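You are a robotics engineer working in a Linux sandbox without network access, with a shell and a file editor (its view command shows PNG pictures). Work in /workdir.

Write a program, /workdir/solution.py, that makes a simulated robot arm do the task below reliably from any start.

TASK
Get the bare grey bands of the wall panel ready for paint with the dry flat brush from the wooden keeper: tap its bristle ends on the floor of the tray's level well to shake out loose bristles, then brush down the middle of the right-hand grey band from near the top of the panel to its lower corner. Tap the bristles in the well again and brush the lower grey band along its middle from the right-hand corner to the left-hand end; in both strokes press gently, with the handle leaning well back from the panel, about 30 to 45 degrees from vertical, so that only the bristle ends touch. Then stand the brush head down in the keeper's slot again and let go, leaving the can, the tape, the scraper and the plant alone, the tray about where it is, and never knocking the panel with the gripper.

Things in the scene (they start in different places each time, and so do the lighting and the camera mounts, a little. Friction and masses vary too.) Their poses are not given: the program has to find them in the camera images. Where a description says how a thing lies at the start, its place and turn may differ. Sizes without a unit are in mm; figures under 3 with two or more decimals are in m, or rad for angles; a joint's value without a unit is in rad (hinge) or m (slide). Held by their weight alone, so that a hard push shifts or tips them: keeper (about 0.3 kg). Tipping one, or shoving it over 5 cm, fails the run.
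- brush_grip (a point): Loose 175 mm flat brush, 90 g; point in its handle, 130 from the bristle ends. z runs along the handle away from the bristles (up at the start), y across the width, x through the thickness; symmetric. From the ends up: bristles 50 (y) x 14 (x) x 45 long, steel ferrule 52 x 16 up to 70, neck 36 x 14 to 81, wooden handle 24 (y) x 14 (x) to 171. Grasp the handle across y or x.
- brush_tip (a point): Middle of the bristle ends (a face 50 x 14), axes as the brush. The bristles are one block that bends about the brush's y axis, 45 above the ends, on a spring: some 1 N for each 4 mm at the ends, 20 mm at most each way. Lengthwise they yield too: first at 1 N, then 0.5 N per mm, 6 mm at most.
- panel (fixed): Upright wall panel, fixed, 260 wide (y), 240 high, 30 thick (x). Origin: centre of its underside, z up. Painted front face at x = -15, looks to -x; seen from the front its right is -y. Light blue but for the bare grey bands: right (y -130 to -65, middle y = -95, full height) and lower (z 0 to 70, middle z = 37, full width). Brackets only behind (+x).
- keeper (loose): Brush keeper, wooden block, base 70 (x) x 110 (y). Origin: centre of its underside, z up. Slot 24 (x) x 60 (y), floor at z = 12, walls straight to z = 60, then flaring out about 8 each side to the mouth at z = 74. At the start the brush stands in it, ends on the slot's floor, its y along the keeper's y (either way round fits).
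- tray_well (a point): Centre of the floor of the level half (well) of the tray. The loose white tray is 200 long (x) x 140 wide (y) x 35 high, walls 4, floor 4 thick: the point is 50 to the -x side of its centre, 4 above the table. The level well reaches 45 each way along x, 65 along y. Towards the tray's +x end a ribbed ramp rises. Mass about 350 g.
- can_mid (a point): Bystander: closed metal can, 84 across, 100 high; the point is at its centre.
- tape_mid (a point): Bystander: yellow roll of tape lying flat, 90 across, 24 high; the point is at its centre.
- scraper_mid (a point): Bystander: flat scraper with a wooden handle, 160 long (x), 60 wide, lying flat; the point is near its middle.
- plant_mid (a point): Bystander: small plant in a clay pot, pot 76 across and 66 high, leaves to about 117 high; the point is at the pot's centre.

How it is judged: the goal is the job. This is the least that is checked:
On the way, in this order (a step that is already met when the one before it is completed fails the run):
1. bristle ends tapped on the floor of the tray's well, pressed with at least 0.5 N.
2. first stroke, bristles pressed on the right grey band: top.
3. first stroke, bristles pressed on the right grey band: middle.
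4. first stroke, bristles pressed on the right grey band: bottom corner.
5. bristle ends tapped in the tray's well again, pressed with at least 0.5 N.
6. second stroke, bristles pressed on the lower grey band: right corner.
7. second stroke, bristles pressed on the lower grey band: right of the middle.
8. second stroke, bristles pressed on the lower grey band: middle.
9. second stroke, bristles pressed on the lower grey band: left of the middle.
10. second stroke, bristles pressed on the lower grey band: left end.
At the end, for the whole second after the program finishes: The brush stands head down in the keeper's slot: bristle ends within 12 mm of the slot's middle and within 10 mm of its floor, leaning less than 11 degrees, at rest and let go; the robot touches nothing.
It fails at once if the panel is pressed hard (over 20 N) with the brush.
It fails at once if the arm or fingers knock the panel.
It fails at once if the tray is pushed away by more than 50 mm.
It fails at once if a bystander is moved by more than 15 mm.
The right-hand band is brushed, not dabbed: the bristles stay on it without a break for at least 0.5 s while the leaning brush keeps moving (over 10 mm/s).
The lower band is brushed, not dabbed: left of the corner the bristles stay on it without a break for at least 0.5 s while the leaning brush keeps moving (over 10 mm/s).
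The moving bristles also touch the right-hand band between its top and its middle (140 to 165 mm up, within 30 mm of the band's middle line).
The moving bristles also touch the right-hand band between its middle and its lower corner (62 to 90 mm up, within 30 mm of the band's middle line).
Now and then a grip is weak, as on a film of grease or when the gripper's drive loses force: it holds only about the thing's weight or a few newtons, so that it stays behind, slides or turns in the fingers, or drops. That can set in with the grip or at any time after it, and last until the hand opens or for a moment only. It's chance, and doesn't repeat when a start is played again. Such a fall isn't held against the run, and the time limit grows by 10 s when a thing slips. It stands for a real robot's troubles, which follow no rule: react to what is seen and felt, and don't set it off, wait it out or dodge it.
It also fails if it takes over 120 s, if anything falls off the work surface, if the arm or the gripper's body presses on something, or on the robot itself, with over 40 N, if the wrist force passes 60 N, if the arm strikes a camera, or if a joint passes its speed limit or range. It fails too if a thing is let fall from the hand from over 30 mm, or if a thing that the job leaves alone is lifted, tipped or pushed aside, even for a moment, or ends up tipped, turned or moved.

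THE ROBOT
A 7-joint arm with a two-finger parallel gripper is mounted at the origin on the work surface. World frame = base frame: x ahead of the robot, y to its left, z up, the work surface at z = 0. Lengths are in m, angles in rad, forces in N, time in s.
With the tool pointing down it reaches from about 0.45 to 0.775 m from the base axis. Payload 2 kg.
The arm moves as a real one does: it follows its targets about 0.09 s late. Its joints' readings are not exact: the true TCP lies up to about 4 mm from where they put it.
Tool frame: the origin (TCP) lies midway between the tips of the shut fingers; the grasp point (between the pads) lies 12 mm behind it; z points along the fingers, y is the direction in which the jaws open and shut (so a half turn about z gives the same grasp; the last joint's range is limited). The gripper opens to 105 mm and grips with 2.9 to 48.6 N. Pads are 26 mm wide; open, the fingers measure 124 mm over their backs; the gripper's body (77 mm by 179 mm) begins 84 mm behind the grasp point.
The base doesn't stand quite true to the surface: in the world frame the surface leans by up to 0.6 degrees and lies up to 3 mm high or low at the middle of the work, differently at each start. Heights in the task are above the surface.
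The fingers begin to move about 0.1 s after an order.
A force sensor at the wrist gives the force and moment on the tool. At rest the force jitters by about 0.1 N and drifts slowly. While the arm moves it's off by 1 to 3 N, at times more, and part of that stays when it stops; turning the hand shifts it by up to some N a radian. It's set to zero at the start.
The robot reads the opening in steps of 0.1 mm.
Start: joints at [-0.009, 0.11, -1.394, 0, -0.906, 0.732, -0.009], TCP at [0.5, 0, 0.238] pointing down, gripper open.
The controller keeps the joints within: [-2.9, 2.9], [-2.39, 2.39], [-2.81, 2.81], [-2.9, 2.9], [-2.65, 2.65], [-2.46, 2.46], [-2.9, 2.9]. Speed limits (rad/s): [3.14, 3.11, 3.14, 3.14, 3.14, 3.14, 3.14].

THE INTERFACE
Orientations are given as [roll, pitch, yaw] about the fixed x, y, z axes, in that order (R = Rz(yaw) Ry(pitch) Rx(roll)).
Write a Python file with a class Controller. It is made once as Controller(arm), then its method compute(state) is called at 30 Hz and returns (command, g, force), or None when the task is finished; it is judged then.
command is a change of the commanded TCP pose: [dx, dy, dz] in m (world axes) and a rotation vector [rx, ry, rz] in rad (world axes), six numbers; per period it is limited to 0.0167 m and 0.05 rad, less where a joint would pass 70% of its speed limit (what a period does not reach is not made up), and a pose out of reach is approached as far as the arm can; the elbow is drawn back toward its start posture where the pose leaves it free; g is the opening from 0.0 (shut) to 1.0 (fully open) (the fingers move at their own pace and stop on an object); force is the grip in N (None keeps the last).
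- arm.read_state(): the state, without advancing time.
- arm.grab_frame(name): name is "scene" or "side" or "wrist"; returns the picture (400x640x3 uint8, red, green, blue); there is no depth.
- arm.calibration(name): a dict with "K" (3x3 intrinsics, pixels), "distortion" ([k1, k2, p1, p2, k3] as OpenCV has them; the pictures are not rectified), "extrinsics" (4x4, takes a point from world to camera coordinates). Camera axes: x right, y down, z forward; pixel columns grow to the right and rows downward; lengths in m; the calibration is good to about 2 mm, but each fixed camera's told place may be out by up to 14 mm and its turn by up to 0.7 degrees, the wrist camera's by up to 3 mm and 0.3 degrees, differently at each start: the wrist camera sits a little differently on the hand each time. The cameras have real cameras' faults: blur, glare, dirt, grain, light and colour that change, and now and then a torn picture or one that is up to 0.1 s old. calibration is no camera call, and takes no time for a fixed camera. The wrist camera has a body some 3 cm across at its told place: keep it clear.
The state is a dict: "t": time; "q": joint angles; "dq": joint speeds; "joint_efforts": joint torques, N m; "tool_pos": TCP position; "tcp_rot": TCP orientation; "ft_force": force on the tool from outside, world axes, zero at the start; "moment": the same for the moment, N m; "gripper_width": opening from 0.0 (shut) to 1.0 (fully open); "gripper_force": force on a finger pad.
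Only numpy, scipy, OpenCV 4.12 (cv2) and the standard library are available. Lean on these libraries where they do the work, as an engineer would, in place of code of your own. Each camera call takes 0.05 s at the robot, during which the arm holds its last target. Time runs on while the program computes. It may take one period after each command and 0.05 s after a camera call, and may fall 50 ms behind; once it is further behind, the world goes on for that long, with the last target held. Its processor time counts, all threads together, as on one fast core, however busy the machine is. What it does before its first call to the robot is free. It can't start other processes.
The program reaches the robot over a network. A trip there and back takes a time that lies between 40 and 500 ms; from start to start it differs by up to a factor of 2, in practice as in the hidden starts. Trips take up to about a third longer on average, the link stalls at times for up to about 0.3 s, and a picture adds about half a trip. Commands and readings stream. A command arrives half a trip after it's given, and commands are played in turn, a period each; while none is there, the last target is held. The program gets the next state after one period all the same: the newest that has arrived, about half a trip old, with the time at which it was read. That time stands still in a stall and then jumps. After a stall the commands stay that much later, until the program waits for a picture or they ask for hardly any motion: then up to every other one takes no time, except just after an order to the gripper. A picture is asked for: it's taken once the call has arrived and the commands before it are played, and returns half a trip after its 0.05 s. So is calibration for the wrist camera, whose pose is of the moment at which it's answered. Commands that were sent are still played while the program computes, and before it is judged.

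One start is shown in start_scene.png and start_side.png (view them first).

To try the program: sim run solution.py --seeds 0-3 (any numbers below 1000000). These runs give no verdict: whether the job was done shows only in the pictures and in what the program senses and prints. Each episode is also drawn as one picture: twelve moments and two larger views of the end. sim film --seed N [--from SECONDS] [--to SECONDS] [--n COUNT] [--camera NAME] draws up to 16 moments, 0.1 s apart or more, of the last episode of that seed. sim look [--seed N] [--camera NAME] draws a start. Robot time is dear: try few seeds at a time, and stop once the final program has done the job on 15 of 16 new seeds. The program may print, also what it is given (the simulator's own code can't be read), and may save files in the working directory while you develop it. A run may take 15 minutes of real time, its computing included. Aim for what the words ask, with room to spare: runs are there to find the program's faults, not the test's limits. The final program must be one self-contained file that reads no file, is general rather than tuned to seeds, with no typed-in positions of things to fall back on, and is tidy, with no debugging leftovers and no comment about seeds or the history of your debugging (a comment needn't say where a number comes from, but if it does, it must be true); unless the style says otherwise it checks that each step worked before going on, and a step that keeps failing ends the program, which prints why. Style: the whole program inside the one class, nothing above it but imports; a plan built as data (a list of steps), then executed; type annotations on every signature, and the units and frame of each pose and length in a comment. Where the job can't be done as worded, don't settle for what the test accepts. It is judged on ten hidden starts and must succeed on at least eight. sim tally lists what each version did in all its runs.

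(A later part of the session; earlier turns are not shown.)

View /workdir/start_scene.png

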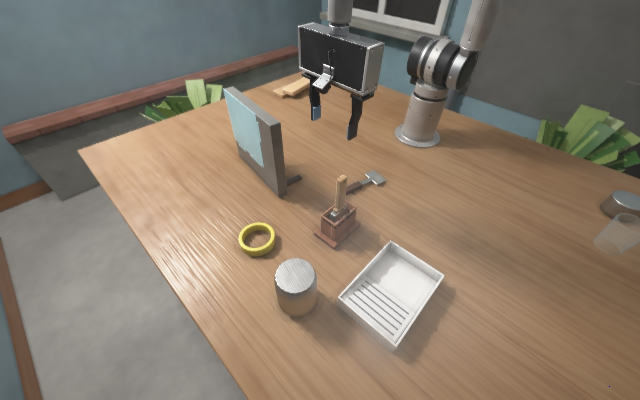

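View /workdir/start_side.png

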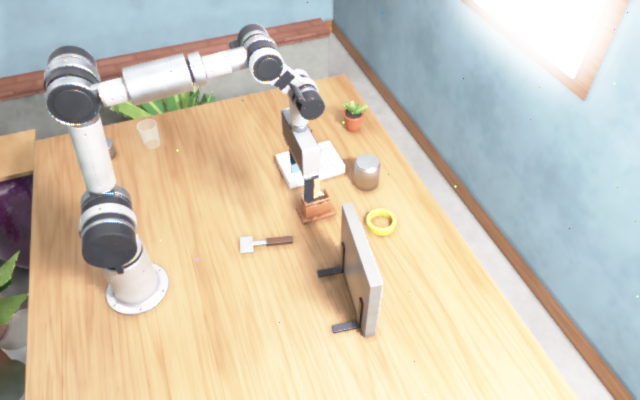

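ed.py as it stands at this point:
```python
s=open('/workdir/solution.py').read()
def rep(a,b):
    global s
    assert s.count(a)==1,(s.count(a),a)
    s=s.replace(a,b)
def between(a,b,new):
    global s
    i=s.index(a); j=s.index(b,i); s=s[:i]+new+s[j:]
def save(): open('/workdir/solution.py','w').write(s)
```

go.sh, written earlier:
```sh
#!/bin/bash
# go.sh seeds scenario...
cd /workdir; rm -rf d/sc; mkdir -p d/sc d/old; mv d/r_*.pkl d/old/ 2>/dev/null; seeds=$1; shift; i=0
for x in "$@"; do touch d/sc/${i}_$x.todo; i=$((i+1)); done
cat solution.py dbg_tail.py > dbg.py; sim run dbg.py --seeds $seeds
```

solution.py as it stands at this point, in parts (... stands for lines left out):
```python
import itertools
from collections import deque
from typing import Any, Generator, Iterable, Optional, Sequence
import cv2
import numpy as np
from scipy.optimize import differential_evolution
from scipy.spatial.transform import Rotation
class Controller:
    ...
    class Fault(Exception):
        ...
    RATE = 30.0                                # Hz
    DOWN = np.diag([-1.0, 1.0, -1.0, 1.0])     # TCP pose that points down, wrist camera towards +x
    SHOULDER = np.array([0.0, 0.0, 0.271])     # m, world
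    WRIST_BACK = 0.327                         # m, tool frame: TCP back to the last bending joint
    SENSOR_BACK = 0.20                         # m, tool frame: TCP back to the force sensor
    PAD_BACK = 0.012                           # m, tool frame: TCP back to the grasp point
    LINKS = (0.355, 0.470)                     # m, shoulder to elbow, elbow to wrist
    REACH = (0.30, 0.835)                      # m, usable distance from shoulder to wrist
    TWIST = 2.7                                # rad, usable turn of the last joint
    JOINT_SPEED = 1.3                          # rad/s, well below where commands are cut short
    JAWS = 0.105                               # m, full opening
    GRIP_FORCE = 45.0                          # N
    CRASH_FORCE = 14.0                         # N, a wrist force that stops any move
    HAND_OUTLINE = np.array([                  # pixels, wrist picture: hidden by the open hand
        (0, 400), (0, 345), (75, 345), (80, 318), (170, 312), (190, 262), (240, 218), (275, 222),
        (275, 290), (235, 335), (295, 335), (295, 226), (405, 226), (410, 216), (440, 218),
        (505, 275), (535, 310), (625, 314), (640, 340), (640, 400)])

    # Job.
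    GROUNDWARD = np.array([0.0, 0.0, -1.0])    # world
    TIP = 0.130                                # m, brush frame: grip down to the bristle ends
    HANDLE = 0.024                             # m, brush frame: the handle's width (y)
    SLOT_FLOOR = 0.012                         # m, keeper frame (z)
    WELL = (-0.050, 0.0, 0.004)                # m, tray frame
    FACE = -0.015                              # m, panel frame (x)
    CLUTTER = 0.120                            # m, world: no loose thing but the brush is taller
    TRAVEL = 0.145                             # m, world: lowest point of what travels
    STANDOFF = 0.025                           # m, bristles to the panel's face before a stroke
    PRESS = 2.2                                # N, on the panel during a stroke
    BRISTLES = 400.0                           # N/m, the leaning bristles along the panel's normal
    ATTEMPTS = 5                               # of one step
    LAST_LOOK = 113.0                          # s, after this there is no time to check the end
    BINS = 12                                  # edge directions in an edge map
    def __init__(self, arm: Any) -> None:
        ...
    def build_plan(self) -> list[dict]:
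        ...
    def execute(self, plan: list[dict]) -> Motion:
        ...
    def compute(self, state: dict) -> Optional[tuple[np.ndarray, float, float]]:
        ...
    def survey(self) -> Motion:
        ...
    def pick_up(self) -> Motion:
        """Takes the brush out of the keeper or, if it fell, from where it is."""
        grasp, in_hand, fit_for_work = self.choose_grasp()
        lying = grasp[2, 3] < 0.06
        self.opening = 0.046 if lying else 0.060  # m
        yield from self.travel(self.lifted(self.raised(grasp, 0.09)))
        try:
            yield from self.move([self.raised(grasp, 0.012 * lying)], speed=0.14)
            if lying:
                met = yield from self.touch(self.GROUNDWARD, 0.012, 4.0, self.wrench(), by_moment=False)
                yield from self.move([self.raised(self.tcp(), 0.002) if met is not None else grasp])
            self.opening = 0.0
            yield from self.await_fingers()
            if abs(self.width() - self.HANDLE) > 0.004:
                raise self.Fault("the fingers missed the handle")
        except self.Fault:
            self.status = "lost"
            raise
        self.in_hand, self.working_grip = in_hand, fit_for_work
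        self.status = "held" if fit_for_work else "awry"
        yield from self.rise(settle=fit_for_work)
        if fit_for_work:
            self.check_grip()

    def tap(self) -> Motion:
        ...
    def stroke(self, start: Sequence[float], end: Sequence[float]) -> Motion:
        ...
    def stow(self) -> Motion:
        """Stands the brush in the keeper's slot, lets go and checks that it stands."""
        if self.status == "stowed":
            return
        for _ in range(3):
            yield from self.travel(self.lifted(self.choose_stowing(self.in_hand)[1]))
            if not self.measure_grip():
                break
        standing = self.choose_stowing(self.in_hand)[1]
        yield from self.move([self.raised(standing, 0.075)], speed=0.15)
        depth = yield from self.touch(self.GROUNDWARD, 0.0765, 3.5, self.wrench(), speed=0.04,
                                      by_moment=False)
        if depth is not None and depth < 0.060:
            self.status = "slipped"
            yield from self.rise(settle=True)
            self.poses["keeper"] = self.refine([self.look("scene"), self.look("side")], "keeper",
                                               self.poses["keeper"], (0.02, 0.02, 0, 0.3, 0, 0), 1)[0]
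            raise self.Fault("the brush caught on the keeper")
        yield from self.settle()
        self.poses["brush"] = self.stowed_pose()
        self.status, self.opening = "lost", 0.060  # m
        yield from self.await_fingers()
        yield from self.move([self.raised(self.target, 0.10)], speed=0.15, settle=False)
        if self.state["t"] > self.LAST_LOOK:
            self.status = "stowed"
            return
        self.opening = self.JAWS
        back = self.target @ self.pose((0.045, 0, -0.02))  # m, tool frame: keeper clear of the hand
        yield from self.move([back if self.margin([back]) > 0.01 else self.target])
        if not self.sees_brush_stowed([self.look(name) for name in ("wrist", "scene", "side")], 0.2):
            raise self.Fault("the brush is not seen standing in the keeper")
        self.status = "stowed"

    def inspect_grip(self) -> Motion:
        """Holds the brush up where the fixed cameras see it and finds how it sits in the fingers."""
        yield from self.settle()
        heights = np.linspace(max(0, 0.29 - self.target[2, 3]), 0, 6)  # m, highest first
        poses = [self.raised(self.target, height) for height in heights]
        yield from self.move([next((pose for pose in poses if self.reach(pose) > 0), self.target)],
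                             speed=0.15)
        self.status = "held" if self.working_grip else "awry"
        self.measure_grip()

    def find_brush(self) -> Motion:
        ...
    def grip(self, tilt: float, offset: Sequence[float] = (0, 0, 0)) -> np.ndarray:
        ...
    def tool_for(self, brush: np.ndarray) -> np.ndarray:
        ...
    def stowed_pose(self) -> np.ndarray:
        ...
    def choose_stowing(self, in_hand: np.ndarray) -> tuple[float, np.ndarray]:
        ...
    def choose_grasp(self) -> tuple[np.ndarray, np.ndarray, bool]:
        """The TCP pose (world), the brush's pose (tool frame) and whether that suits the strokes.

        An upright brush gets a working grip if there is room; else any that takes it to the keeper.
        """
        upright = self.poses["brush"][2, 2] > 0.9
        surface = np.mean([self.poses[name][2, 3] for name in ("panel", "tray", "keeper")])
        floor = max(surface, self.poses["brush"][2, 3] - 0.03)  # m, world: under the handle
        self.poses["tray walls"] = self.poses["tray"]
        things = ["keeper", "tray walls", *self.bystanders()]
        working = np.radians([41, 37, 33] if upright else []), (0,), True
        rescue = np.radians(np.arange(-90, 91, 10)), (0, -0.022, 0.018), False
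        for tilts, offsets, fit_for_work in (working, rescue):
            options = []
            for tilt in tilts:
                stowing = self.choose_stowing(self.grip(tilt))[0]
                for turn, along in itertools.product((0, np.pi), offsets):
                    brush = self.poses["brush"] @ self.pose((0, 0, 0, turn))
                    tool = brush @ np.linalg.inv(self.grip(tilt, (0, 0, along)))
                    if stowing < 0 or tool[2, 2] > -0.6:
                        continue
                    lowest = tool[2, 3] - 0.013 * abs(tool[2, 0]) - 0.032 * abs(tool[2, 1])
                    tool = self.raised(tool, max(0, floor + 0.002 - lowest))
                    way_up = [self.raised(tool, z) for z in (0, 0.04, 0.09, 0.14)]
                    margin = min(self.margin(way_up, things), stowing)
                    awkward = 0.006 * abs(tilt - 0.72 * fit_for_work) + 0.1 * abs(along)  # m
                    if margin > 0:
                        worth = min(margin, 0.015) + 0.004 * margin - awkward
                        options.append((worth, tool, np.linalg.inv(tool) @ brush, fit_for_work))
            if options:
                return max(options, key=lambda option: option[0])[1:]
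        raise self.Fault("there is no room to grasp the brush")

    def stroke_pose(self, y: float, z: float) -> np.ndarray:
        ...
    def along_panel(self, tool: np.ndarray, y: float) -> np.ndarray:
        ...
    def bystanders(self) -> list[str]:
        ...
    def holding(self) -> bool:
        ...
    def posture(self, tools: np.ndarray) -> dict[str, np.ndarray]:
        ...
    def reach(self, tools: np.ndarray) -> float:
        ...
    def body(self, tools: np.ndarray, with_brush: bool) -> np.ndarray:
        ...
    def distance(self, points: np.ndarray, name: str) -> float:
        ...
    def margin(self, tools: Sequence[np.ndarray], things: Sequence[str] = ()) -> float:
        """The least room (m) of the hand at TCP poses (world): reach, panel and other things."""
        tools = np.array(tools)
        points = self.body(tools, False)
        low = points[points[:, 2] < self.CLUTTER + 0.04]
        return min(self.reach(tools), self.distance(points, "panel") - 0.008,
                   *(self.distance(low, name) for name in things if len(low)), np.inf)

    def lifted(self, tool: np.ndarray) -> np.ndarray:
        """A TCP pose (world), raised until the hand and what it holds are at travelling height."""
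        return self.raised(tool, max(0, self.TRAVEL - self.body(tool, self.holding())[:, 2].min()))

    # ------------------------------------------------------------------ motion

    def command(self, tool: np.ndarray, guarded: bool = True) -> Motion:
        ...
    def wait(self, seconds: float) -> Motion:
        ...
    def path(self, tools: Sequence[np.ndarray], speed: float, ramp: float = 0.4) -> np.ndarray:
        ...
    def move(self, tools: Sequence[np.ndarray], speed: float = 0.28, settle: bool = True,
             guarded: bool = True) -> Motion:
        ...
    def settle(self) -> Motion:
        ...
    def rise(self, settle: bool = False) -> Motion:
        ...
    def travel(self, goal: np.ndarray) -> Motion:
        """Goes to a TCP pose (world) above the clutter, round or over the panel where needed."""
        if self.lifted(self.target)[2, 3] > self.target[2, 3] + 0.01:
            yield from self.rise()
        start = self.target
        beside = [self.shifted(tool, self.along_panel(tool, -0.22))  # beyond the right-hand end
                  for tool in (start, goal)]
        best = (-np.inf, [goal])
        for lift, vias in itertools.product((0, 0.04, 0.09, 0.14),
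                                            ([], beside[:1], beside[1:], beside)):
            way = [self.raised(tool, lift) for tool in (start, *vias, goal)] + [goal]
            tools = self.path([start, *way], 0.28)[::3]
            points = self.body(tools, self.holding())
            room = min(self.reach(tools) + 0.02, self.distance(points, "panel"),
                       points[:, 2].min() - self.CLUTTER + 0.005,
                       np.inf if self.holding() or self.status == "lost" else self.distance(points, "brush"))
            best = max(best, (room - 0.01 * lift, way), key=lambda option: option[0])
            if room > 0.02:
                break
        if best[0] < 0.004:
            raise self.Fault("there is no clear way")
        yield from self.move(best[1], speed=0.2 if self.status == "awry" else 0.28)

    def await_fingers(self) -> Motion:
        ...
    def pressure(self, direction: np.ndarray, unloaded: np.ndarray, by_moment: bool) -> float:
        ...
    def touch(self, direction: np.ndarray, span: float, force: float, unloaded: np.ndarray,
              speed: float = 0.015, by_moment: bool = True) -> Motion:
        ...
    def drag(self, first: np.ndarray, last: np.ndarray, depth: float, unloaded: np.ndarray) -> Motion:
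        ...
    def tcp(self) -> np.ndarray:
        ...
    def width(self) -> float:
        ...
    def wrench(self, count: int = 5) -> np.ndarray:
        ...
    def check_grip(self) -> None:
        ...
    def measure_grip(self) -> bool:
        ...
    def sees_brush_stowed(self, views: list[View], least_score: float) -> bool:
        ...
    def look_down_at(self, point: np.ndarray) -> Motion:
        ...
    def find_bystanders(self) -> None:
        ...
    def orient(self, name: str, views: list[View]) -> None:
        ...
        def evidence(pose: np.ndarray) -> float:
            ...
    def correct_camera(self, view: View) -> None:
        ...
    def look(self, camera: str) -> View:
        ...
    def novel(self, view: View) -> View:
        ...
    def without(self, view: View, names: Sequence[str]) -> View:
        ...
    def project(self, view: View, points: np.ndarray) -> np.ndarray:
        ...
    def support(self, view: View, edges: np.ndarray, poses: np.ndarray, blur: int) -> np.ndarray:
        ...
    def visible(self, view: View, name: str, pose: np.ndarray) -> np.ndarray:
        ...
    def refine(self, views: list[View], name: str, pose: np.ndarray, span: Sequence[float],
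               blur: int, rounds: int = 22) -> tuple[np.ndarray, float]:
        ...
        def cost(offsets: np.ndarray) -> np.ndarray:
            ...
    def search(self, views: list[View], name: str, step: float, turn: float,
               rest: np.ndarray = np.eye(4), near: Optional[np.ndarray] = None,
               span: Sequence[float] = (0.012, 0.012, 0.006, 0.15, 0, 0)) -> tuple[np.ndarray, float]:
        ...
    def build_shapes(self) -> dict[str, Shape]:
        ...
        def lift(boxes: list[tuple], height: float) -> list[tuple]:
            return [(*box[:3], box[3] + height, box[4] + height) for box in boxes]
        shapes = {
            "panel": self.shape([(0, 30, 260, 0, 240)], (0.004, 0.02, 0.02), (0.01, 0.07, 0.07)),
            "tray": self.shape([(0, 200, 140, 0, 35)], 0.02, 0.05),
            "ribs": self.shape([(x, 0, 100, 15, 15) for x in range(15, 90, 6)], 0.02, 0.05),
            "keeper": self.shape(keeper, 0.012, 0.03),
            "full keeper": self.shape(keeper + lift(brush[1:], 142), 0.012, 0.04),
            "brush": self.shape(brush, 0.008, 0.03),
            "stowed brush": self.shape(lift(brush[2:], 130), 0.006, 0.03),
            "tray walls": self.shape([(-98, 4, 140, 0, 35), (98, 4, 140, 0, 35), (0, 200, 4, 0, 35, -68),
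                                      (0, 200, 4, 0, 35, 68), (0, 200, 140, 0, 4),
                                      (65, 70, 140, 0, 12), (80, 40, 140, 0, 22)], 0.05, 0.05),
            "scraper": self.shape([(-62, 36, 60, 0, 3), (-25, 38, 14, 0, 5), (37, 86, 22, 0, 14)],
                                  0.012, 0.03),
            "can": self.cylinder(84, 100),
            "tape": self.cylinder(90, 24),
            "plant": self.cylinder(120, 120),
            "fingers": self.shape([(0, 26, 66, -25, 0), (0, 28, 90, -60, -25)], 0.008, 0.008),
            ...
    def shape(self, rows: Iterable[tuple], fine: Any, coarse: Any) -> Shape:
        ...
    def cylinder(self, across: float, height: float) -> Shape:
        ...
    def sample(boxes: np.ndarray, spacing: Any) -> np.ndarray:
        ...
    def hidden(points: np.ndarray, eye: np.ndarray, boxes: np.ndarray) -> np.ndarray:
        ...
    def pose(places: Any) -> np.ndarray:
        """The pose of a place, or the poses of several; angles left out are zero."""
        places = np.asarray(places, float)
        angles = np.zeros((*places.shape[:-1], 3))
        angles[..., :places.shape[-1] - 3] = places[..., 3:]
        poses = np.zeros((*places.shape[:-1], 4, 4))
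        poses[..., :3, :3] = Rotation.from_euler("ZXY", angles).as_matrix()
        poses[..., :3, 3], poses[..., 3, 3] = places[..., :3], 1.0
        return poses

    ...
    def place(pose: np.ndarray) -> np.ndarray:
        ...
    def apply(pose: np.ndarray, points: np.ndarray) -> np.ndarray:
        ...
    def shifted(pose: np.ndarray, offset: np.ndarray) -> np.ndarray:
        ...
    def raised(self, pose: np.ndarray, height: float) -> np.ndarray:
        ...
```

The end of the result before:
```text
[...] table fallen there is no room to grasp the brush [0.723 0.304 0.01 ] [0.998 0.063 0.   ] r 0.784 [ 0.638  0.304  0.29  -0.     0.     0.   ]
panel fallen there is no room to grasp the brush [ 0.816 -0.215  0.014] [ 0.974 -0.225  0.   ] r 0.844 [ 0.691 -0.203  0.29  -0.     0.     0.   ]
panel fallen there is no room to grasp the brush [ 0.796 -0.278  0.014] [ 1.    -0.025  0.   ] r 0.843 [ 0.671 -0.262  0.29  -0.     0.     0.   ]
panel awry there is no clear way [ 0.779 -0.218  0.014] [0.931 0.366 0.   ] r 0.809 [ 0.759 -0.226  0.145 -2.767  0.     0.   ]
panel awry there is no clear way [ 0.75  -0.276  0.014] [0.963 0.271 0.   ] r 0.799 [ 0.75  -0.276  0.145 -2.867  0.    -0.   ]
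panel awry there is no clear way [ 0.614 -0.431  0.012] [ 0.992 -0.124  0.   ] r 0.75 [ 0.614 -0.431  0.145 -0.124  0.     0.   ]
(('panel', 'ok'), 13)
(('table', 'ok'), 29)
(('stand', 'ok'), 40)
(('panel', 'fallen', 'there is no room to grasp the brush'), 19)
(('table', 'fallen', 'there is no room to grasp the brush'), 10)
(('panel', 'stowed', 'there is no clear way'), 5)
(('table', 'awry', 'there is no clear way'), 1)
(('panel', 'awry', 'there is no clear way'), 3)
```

```bash
cd /workdir; python3 - <<'E'
from ed import *
between('        self.status, self.opening = "lost", 0.060','    def inspect_grip','''        self.status, self.opening = "stowed", 0.060  # m
        yield from self.await_fingers()
        yield from self.move([self.raised(self.target, 0.10)], speed=0.15, settle=False)
        if self.state["t"] > self.LAST_LOOK:
            return
        self.opening = self.JAWS
        above = self.raised(self.choose_stowing(self.grip(self.TILTS[0]))[1], 0.10)
        lookout = above @ self.pose((0.045, 0, -0.02))  # m, tool frame: the keeper clears the hand
        yield from self.travel(lookout if self.margin([lookout]) > 0.01 else self.target)
        if not self.sees_brush_stowed([self.look(name) for name in ("wrist", "scene", "side")], 0.2):
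            self.status = "lost"
            raise self.Fault("the brush is not seen standing in the keeper")

''')
rep('''    TIP = 0.130  ''','''    TILTS = np.radians([41, 37, 33])           # rad, hand against handle in a working grip
    TIP = 0.130  ''')
between("        working = np.radians([41","        raise self.Fault(\"there is no room",'''        working = self.TILTS if upright else (), (0,), True
        rescue = np.radians(np.arange(-100, 101, 10)), (0, -0.018, -0.033, 0.022), False
        for tilts, offsets, fit_for_work in (working, rescue):
            best = (-np.inf,)
            for tilt, along, turn in itertools.product(tilts, offsets, (0, np.pi)):
                brush = self.poses["brush"] @ self.pose((0, 0, 0, turn))
                tool = brush @ np.linalg.inv(self.grip(tilt, (0, 0, along)))
                awkward = 0.006 * abs(tilt - self.TILTS[0] * fit_for_work) + 0.1 * abs(along)  # m
                if tool[2, 2] > -0.6 or 0.016 - awkward < best[0] or self.reach(tool) < 0:
                    continue
                lowest = tool[2, 3] - 0.013 * abs(tool[2, 0]) - 0.030 * abs(tool[2, 1])
                tool = self.raised(tool, max(0, floor + 0.002 - lowest))
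                in_hand = np.linalg.inv(tool) @ brush
                way_up = [self.raised(tool, z) for z in (0, 0.04, 0.09, 0.14)]
                margin = min(self.margin(way_up, things), self.choose_stowing(in_hand)[0])
                worth = min(margin, 0.015) + 0.004 * margin - awkward
                if margin > 0 and worth > best[0]:
                    best = (worth, tool, in_hand, fit_for_work)
            if len(best) > 1:
                return best[1:]
''')
rep("0.046 if lying","0.042 if lying"); rep("(0, 26, 66, -25, 0)","(0, 26, 62, -25, 0)")
rep('''        low = points[points[:, 2] < self.CLUTTER + 0.04]
        return min(self.reach(tools), self.distance(points, "panel") - 0.008,
                   *(self.distance(low, name) for name in things if len(low)), np.inf)''','''        low = points[points[:, 2] < self.CLUTTER + 0.04]
        wrist_height = (tools[:, 2, 3] - self.WRIST_BACK * tools[:, 2, 2]).min()
        return min(self.reach(tools), self.distance(points, "panel") - 0.008, wrist_height - 0.075,
                   *(self.distance(low, name) for name in things if len(low)))''')
between("        best = (-np.inf, [goal])","        yield from self.move(best[1]",'''        hub = self.shifted(start, self.along_panel(start, -0.30))  # with room to turn the hand
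        hub[:2, 3] *= min(1, 0.6 / np.linalg.norm(hub[:2, 3]))
        best = (-np.inf, [goal])
        for lift, vias in itertools.product((0, 0.04, 0.09, 0.14),
                                            ([], beside[:1], beside[1:], beside, [beside[0], hub])):
            way = [self.raised(tool, lift) for tool in (start, *vias, goal)] + [goal]
            room = self.room(self.path([start, *way], 0.28)[::3])
            best = max(best, (room - 0.01 * lift, way), key=lambda option: option[0])
            if room > min(0.02, self.room(np.array([start, goal])) - 0.002):
                break
        if best[0] < min(0.004, self.room(start) - 0.002):
            raise self.Fault("there is no clear way")
''')
rep('''    def lifted(self''','''    def room(self, tools: np.ndarray) -> float:
        """The least room (m) while travelling through TCP poses (world)."""
        points = self.body(tools, self.holding())
        things = ["panel"] + ["brush"] * (self.status in ("stowed", "fallen"))
        return min(self.reach(tools) + 0.02, points[:, 2].min() - self.CLUTTER + 0.005,
                   *(self.distance(points, name) for name in things))

    def lifted(self''')
rep('''        """The pose of a place, or''','''        """The pose of a place, or''')
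save()
E
export OMP_NUM_THREADS=1; python3 mock.py f > f.txt 2>&1 & python3 mock.py n; wait; cat f.txt
```

```text
reach -0.01 {'panel': array([ 0.632, -0.241,  2.926]), 'keeper': array([0.575, 0.337, 1.509]), 'tray': array([ 0.578,  0.042, -0.198]), 'brush': array([0.575, 0.337, 1.509])}
('ok', 120)
/workdir/mock.py:53: UserWarning: Gimbal lock detected. Setting third angle to zero since it is not possible to uniquely determine all angles.
  while c.status!='held': stg=c.status; c.go(c.remedies[c.status]())
panel fallen there is no room to grasp the brush [ 0.797 -0.413  0.006] [ 0.992 -0.123  0.   ] r 0.897 [ 0.623 -0.361  0.29  -0.     0.     0.   ]
table fallen there is no room to grasp the brush [0.56  0.074 0.01 ] [-1.     0.019  0.   ] r 0.564 [ 0.475  0.074  0.29  -0.     0.     0.   ]
panel fallen there is no room to grasp the brush [ 0.748 -0.262  0.008] [ 0.843 -0.537  0.   ] r 0.793 [ 0.663 -0.262  0.29  -0.     0.     0.   ]
panel fallen there is no room to grasp the brush [ 0.841 -0.283  0.011] [0.989 0.146 0.   ] r 0.887 [ 0.674 -0.253  0.29  -0.     0.     0.   ]
panel fallen there is no room to grasp the brush [ 0.808 -0.363  0.011] [ 0.998 -0.056  0.   ] r 0.886 [ 0.643 -0.323  0.29  -0.     0.     0.   ]
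panel fallen there is no room to grasp the brush [ 0.819 -0.423  0.011] [ 0.708 -0.706  0.   ] r 0.922 [ 0.624 -0.36   0.29  -0.     0.     0.   ]
panel fallen there is no room to grasp the brush [ 0.808 -0.331  0.011] [0.994 0.106 0.   ] r 0.873 [ 0.654 -0.3    0.29  -0.     0.     0.   ]
table fallen there is no room to grasp the brush [0.574 0.155 0.01 ] [-0.894 -0.448  0.   ] r 0.594 [ 0.489  0.155  0.29  -0.     0.     0.   ]
panel fallen there is no room to grasp the brush [ 0.776 -0.44   0.012] [ 0.999 -0.04   0.   ] r 0.892 [ 0.608 -0.386  0.29  -0.     0.     0.   ]
table fallen there is no room to grasp the brush [0.605 0.375 0.01 ] [0.21  0.978 0.   ] r 0.712 [ 0.52   0.375  0.29  -0.     0.     0.   ]
table fallen there is no room to grasp the brush [ 0.641 -0.032  0.01 ] [-0.707  0.707  0.   ] r 0.642 [ 0.556 -0.032  0.29  -0.     0.     0.   ]
panel fallen there is no room to grasp the brush [ 0.806 -0.228  0.014] [0.929 0.369 0.   ] r 0.838 [ 0.686 -0.217  0.29  -0.     0.     0.   ]
panel fallen there is no room to grasp the brush [ 0.803 -0.165  0.014] [1.    0.011 0.   ] r 0.82 [ 0.702 -0.162  0.29  -0.     0.     0.   ]
panel fallen there is no room to grasp the brush [ 0.874 -0.145  0.014] [0.995 0.105 0.   ] r 0.886 [ 0.708 -0.13   0.29  -0.     0.     0.   ]
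panel fallen there is no room to grasp the brush [ 0.849 -0.123  0.014] [0.92  0.392 0.   ] r 0.858 [ 0.711 -0.115  0.29  -0.     0.     0.   ]
panel fallen there is no room to grasp the brush [ 0.792 -0.282  0.016] [ 0.906 -0.423  0.   ] r 0.841 [ 0.669 -0.267  0.29  -0.     0.     0.   ]
panel fallen there is no room to grasp the brush [ 0.797 -0.285  0.016] [ 0.995 -0.1    0.   ] r 0.846 [ 0.668 -0.267  0.29  -0.     0.     0.   ]
table fallen there is no room to grasp the brush [0.57  0.065 0.01 ] [-0.171 -0.985  0.   ] r 0.574 [ 0.485  0.065  0.29  -0.     0.     0.   ]
panel fallen there is no room to grasp the brush [ 0.802 -0.126  0.016] [0.977 0.213 0.   ] r 0.812 [ 0.709 -0.125  0.29  -0.     0.     0.   ]
table fallen there is no room to grasp the brush [ 0.547 -0.034  0.01 ] [ 0.276 -0.961  0.   ] r 0.548 [ 0.462 -0.034  0.29  -0.     0.     0.   ]
panel fallen there is no room to grasp the brush [ 0.77  -0.207  0.016] [0.999 0.054 0.   ] r 0.798 [ 0.685 -0.207  0.29  -0.     0.     0.   ]
table fallen there is no room to grasp the brush [0.723 0.304 0.01 ] [0.998 0.063 0.   ] r 0.784 [ 0.638  0.304  0.29  -0.     0.     0.   ]
panel awry there is no clear way [ 0.779 -0.218  0.014] [0.931 0.366 0.   ] r 0.809 [ 0.762 -0.225  0.145 -2.767  0.     0.   ]
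panel awry there is no clear way [ 0.75  -0.276  0.014] [0.963 0.271 0.   ] r 0.799 [ 0.773 -0.27   0.147 -2.867  0.     0.175]
(('panel', 'ok'), 23)
(('table', 'ok'), 33)
(('stand', 'ok'), 40)
(('panel', 'fallen', 'there is no room to grasp the brush'), 15)
(('table', 'fallen', 'there is no room to grasp the brush'), 7)
(('panel', 'awry', 'there is no clear way'), 2)
```

```bash
cd /workdir; OMP_NUM_THREADS=1 python3 -W error mock.py f 2>&1 | tail -22; ./go.sh 3-6 drag1_1.0_drop travel2_1.0_drop touch3_0.2_drop travel3_1.5_drop
```

```text
panel fallen there is no room to grasp the brush [ 0.797 -0.413  0.006] [ 0.992 -0.123  0.   ] r 0.897 [ 0.623 -0.361  0.29  -0.     0.     0.   ]
table fallen there is no room to grasp the brush [0.56  0.074 0.01 ] [-1.     0.019  0.   ] r 0.564 [ 0.475  0.074  0.29  -0.     0.     0.   ]
panel fallen there is no room to grasp the brush [ 0.748 -0.262  0.008] [ 0.843 -0.537  0.   ] r 0.793 [ 0.663 -0.262  0.29  -0.     0.     0.   ]
panel fallen there is no room to grasp the brush [ 0.841 -0.283  0.011] [0.989 0.146 0.   ] r 0.887 [ 0.674 -0.253  0.29  -0.     0.     0.   ]
panel fallen there is no room to grasp the brush [ 0.808 -0.363  0.011] [ 0.998 -0.056  0.   ] r 0.886 [ 0.643 -0.323  0.29  -0.     0.     0.   ]
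panel fallen there is no room to grasp the brush [ 0.819 -0.423  0.011] [ 0.708 -0.706  0.   ] r 0.922 [ 0.624 -0.36   0.29  -0.     0.     0.   ]
panel fallen there is no room to grasp the brush [ 0.808 -0.331  0.011] [0.994 0.106 0.   ] r 0.873 [ 0.654 -0.3    0.29  -0.     0.     0.   ]
Traceback (most recent call last):
  File "/workdir/mock.py", line 53, in <module>
    while c.status!='held': stg=c.status; c.go(c.remedies[c.status]())
                                          ~~~~^^^^^^^^^^^^^^^^^^^^^^^^
  File "/workdir/mock.py", line 22, in go
    for _ in g: s.setst(); s.minreach=min(s.minreach,s.reach(s.target))
                ~~~~~~~^^
  File "/workdir/mock.py", line 15, in setst
    s.state=dict(t=s.state.get('t',0)+1/30,tool_pos=s.target[:3,3],tcp_rot=Ro.from_matrix(s.target[:3,:3]).as_euler('xyz'),dq=np.zeros(7),gripper_width=max(s.opening,.024)/.105)
                                                                           ~~~~~~~~~~~~~~~~~~~~~~~~~~~~~~~~~~~~~~~~^^^^^^^
  File "scipy/spatial/transform/_rotation.pyx", line 2173, in scipy.spatial.transform._rotation.Rotation.as_euler
  File "scipy/spatial/transform/_rotation.pyx", line 2021, in scipy.spatial.transform._rotation.Rotation._compute_euler
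  File "scipy/spatial/transform/_rotation.pyx", line 378, in scipy.spatial.transform._rotation._compute_euler_from_quat
  File "scipy/spatial/transform/_rotation.pyx", line 184, in scipy.spatial.transform._rotation._get_angles
UserWarning: Gimbal lock detected. Setting third angle to zero since it is not possible to uniquely determine all angles.
seed 3: ran (116.94 s, 10.94 s of it while the program computed)
  peaks (forces smoothed over 0.04 s; joint_speed as a share of its limit): {'wrist_N': 2.82, 'joint_speed': 0.55}
  printed:
    SCENARIO ['travel2', '1.0', 'drop']
          5.1 {'panel': array([ 0.611, -0.276, -0.003,  3.135]), 'tray': array([ 0.627,  0.057,  0.002, -0.186]), 'keeper': array([ 0.408,  0.266, -0.004,  1.122])} [0.38, 0.57, 0.37, 0.49, 0.43]
      5.1 s  done: survey the table
          5.1 grasp True [ 0.412  0.273  0.129  1.122  0.    -0.716] [ 0.008 -0.    -0.009 -0.     0.    -0.716]
          15.5 grip same [0.37, 0.37, 0.28, 0.29, 0.35] [-1.4  2.8 -1.4] -0.7
     15.5 s  done: take the brush
          16.6 INJECT drop
     17.0 s  tap in the well: the brush is no longer between the fingers
          17.0 find
          20.6 stowed False [0.29, 0.38, 0.16] [ 3.5 -4.7  8.5] [ 5.3  4.4 -9. ]
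          30.6 found fallen [ 0.69  -0.06   0.046] axis [ 0.088 -0.989  0.119] x [ 0.079 -0.112 -0.991] [0.23, 0.25, 0.16, 0.11, 0.15, 0.16, 0.13, 0.14, 0.29, 0.17, 0.24, 0.17, 0.16, 0.17, 0.18, 0.13, 0.18, 0.17, 0.21, 0.16, 0.28, 0.18, 0.13, 0.13, 0.34, 0.32]
          30.6 grasp False [ 0.691 -0.061  0.034  1.668 -0.068  0.119] [-0.012 -0.    -0.    -0.     0.     1.571]
          36.4 touch None
          44.4 grip same [0.37, 0.37, 0.35, 0.37, 0.33] [1.7 1.4 1.2] -0.2
          48.5 touch None
          54.5 stowed True [0.34, 0.27, 0.37] [ 3.9  0.4 10.9] [-9.9 -0.  -1. ]
          54.5 grasp True [ 0.413  0.274  0.128  0.95  -0.    -0.734] [ 0.008 -0.    -0.009 -0.     0.    -0.716]
          61.4 grip same [0.35, 0.35, 0.35, 0.35, 0.34] [0.2 1.4 0.8] 0.7
          64.2 grip same [0.36, 0.36, 0.36, 0.35, 0.35] [-6.3  0.4 -0.8] -4.8
          68.2 touch 18.1
     69.4 s  done: tap in the well
          74.7 touch 14.2
          79.0 drag F [1.542 2.319 2.871] depth 3.5 2.6 reach 0.033
     80.1 s  done: brush the right-hand band
          83.6 grip same [0.38, 0.37, 0.36, 0.38, 0.37] [0.2 0.6 0.9] 1.1
          88.0 touch 19.4
     89.3 s  done: tap in the well again
          96.3 touch 12.8
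          101.0 drag F [1.58  1.937 2.303] depth 2.1 4.8 reach 0.036
    103.0 s  done: brush the lower band
          106.9 grip same [0.35, 0.36, 0.33, 0.35, 0.31] [-0.9  2.6 -1. ] -0.8
          111.1 touch None
          114.4 stowed True [0.34, 0.27, 0.37] [ 4.9  1.1 10.3] [ 0.3  0.1 -2.6]
    114.4 s  done: put the brush back
    /workdir/d/r_1799218614599.pkl qmax [0.88 1.36 2.32 1.01 0.96 2.   1.69]
seed 4: ran (113.09 s, 6.26 s of it while the program computed)
  peaks (forces smoothed over 0.04 s; joint_speed as a share of its limit): {'wrist_N': 6.92, 'joint_speed': 0.46}
  printed:
    SCENARIO ['drag1', '1.0', 'drop']
          4.9 {'panel': array([ 0.525, -0.354,  0.   , -3.127]), 'tray': array([ 0.523,  0.331,  0.001, -0.22 ]), 'keeper': array([ 0.61 ,  0.085, -0.002,  1.893])} [0.34, 0.59, 0.39, 0.49, 0.33]
      4.9 s  done: survey the table
          4.9 grasp True [ 0.607  0.093  0.131  1.893  0.    -0.716] [ 0.008 -0.    -0.009 -0.     0.    -0.716]
          14.9 grip same [0.21, 0.21, 0.21, 0.21, 0.21] [ 1.1 -0.7  3.7] 1.4
     14.9 s  done: take the brush
          19.2 grip same [0.35, 0.36, 0.36, 0.35, 0.35] [-4.3  3.5  3. ] -1.7
          22.5 touch 17.5
     23.8 s  done: tap in the well
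          29.6 touch 19.2
          31.0 INJECT drop
     32.3 s  brush the right-hand band: the brush is no longer between the fingers
          32.3 find
          35.5 stowed False [0.24, 0.31, 0.18] [ 3.6 -4.8 15.7] [-3.   4.4  7.5]
          40.4 found fallen [ 0.725 -0.303  0.006] axis [ 0.999 -0.012 -0.032] x [-0.032 -0.004 -0.999] [0.38, 0.29, 0.17, 0.23, 0.43, 0.41]
          40.4 grasp False [ 0.725 -0.303  0.002 -0.012 -0.005  0.032] [ 0.004 -0.    -0.    -0.     0.    -1.571]
          45.1 touch None
          52.8 grip same [0.26, 0.27, 0.27, 0.24, 0.27] [-5.8  3.2 -0.8] -2.0
          56.2 touch 74.8
          59.7 stowed True [0.3, 0.26, 0.31] [ 0.  -2.8 13.3] [ 4.4 -0.5  0.2]
          59.7 grasp True [ 0.608  0.093  0.132  1.97  -0.008 -0.712] [ 0.008  0.    -0.009 -0.     0.    -0.716]
          69.1 grip same [0.22, 0.22, 0.22, 0.22, 0.21] [2.2 1.  2.8] 2.0
          74.6 touch 20.5
          78.9 drag F [1.63  2.036 2.385] depth 9.7 11.4 reach 0.079
     80.1 s  done: brush the right-hand band
          84.0 grip same [0.36, 0.36, 0.36, 0.35, 0.36] [4.  3.8 1.8] 1.1
          87.4 touch 16.6
     88.6 s  done: tap in the well again
          94.9 touch 21.3
          99.5 drag F [1.637 2.176 2.329] depth 10.6 11.3 reach 0.047
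    101.4 s  done: brush the lower band
          104.6 grip same [0.25, 0.25, 0.25, 0.25, 0.25] [1.  0.7 4.3] -1.6
          108.0 touch None
          110.8 stowed True [0.31, 0.27, 0.34] [-4.8  1.3 13.1] [1.  0.9 0.8]
    110.8 s  done: put the brush back
    /workdir/d/r_1799218606512.pkl qmax [1.   1.1  2.06 1.33 0.96 1.32 2.34]
seed 5: ran (38.79 s, 5.13 s of it while the program computed)
  peaks (forces smoothed over 0.04 s; joint_speed as a share of its limit): {'wrist_N': 2.59, 'joint_speed': 0.47}
  printed:
    SCENARIO ['travel3', '1.5', 'drop']
          5.6 {'panel': array([ 0.562, -0.323, -0.005,  3.003]), 'tray': array([ 0.503,  0.387, -0.003, -0.171]), 'keeper': array([ 0.472, -0.023, -0.006,  1.097])} [0.37, 0.41, 0.31, 0.3, 0.45]
      5.6 s  done: survey the table
          5.6 grasp True [ 0.475 -0.016  0.127  1.097  0.    -0.716] [ 0.008 -0.    -0.009 -0.     0.    -0.716]
          16.6 grip same [0.27, 0.27, 0.26, 0.26, 0.26] [-4.   0.9 -0.2] -2.0
     16.6 s  done: take the brush
          21.4 grip same [0.35, 0.34, 0.35, 0.35, 0.35] [2.8 4.1 2.3] -0.6
          24.9 touch 13.5
     26.2 s  done: tap in the well
          27.7 INJECT drop
     28.2 s  brush the right-hand band: the brush is no longer between the fingers
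          28.2 find
          31.6 stowed False [0.25, 0.32, 0.09] [ 4.6 -5.3  8.2] [-4.2 -2.1  9. ]
          36.7 found fallen [0.725 0.003 0.006] axis [0.962 0.271 0.03 ] x [ 0.056 -0.09  -0.994] [0.4, 0.21, 0.27, 0.21, 0.43, 0.41]
     36.7 s  brush the right-hand band: there is no room to grasp the brush
     36.7 s  brush the right-hand band: there is no room to grasp the brush
     36.7 s  brush the right-hand band: there is no room to grasp the brush
     36.7 s  brush the right-hand band: there is no room to grasp the brush
    Giving up: 'brush the right-hand band' failed 5 times.
    /workdir/d/r_1799218508936.pkl qmax [1.11 0.55 2.04 0.84 0.97 1.04 1.98]
seed 6: ran (104.96 s, 7.35 s of it while the program computed)
  peaks (forces smoothed over 0.04 s; joint_speed as a share of its limit): {'wrist_N': 2.54, 'joint_speed': 0.45}
  printed:
    SCENARIO ['touch3', '0.2', 'drop']
          5.5 {'panel': array([ 0.619, -0.186,  0.003,  3.043]), 'tray': array([0.473, 0.328, 0.004, 0.257]), 'keeper': array([0.666, 0.043, 0.002, 1.404])} [0.35, 0.44, 0.31, 0.4, 0.34]
      5.5 s  done: survey the table
          5.5 grasp True [ 0.664  0.035  0.135 -1.738  0.    -0.716] [ 0.008  0.    -0.009 -0.     0.    -0.716]
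          17.9 grip same [0.22, 0.22, 0.22, 0.22, 0.22] [ 0.5 -0.8 -2. ] 0.7
     17.9 s  done: take the brush
          21.9 grip same [0.38, 0.36, 0.38, 0.36, 0.34] [1.7 3.9 1.1] -0.4
          25.4 touch 12.6
     26.7 s  done: tap in the well
          33.6 touch 14.8
          37.9 drag F [1.46  2.136 2.624] depth 4.1 4.4 reach 0.036
     39.1 s  done: brush the right-hand band
          44.0 grip same [0.38, 0.36, 0.37, 0.36, 0.34] [3.5 2.6 1.1] -0.6
          45.9 INJECT drop
     46.9 s  tap in the well again: the brush is no longer between the fingers
          46.9 find
          50.1 stowed False [0.14, 0.17, 0.11] [-3.4  3.1  8.1] [-5.   1.  -9.1]
          56.1 found fallen [0.426 0.313 0.138] axis [ 0.006 -0.02   1.   ] x [-0.977  0.215  0.01 ] [0.18, 0.12, 0.14, 0.1, 0.35, 0.21, 0.18, 0.22, 0.35, 0.3]
          56.1 grasp True [ 0.433  0.311  0.129 -0.217  0.018 -0.706] [ 0.008 -0.    -0.009 -0.     0.    -0.716]
          62.8 grip same [0.38, 0.38, 0.38, 0.35, 0.38] [1.5 3.1 1.7] 0.9
          64.8 grip same [0.38, 0.36, 0.38, 0.36, 0.35] [1.9 3.3 2.3] -0.7
          68.4 touch 13.1
     69.6 s  done: tap in the well again
          77.2 touch 16.2
          81.8 drag F [1.581 2.019 2.417] depth 5.5 7.6 reach 0.053
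     83.7 s  done: brush the lower band
          88.5 grip same [0.21, 0.21, 0.21, 0.21, 0.21] [-6.5 -0.6 -0.3] -4.2
          93.0 touch None
          97.0 stowed False [0.19, 0.16, 0.19] [ 3.8  5.1 10.7] [-8.8  1.8 -0.9]
     97.0 s  put the brush back: the brush is not seen standing in the keeper
          97.0 find
          102.2 stowed True [0.29, 0.21, 0.31] [-0.9 -4.7 11.1] [ 1.3 -1.6  0.5]
          102.2 found stowed [0.667 0.043 0.143] axis [-0.026  0.013  1.   ] x [ 0.145  0.989 -0.009] []
    102.2 s  done: put the brush back
    /workdir/d/r_1799218596535.pkl qmax [1.13 0.98 2.   0.82 0.98 1.37 2.08]
seed 3 drawn, picture: /workdir/pics/film_27_3.png
seed 4 drawn, picture: /workdir/pics/film_27_4.png
seed 5 drawn, picture: /workdir/pics/film_27_5.png
seed 6 drawn, picture: /workdir/pics/film_27_6.png
4 run
```

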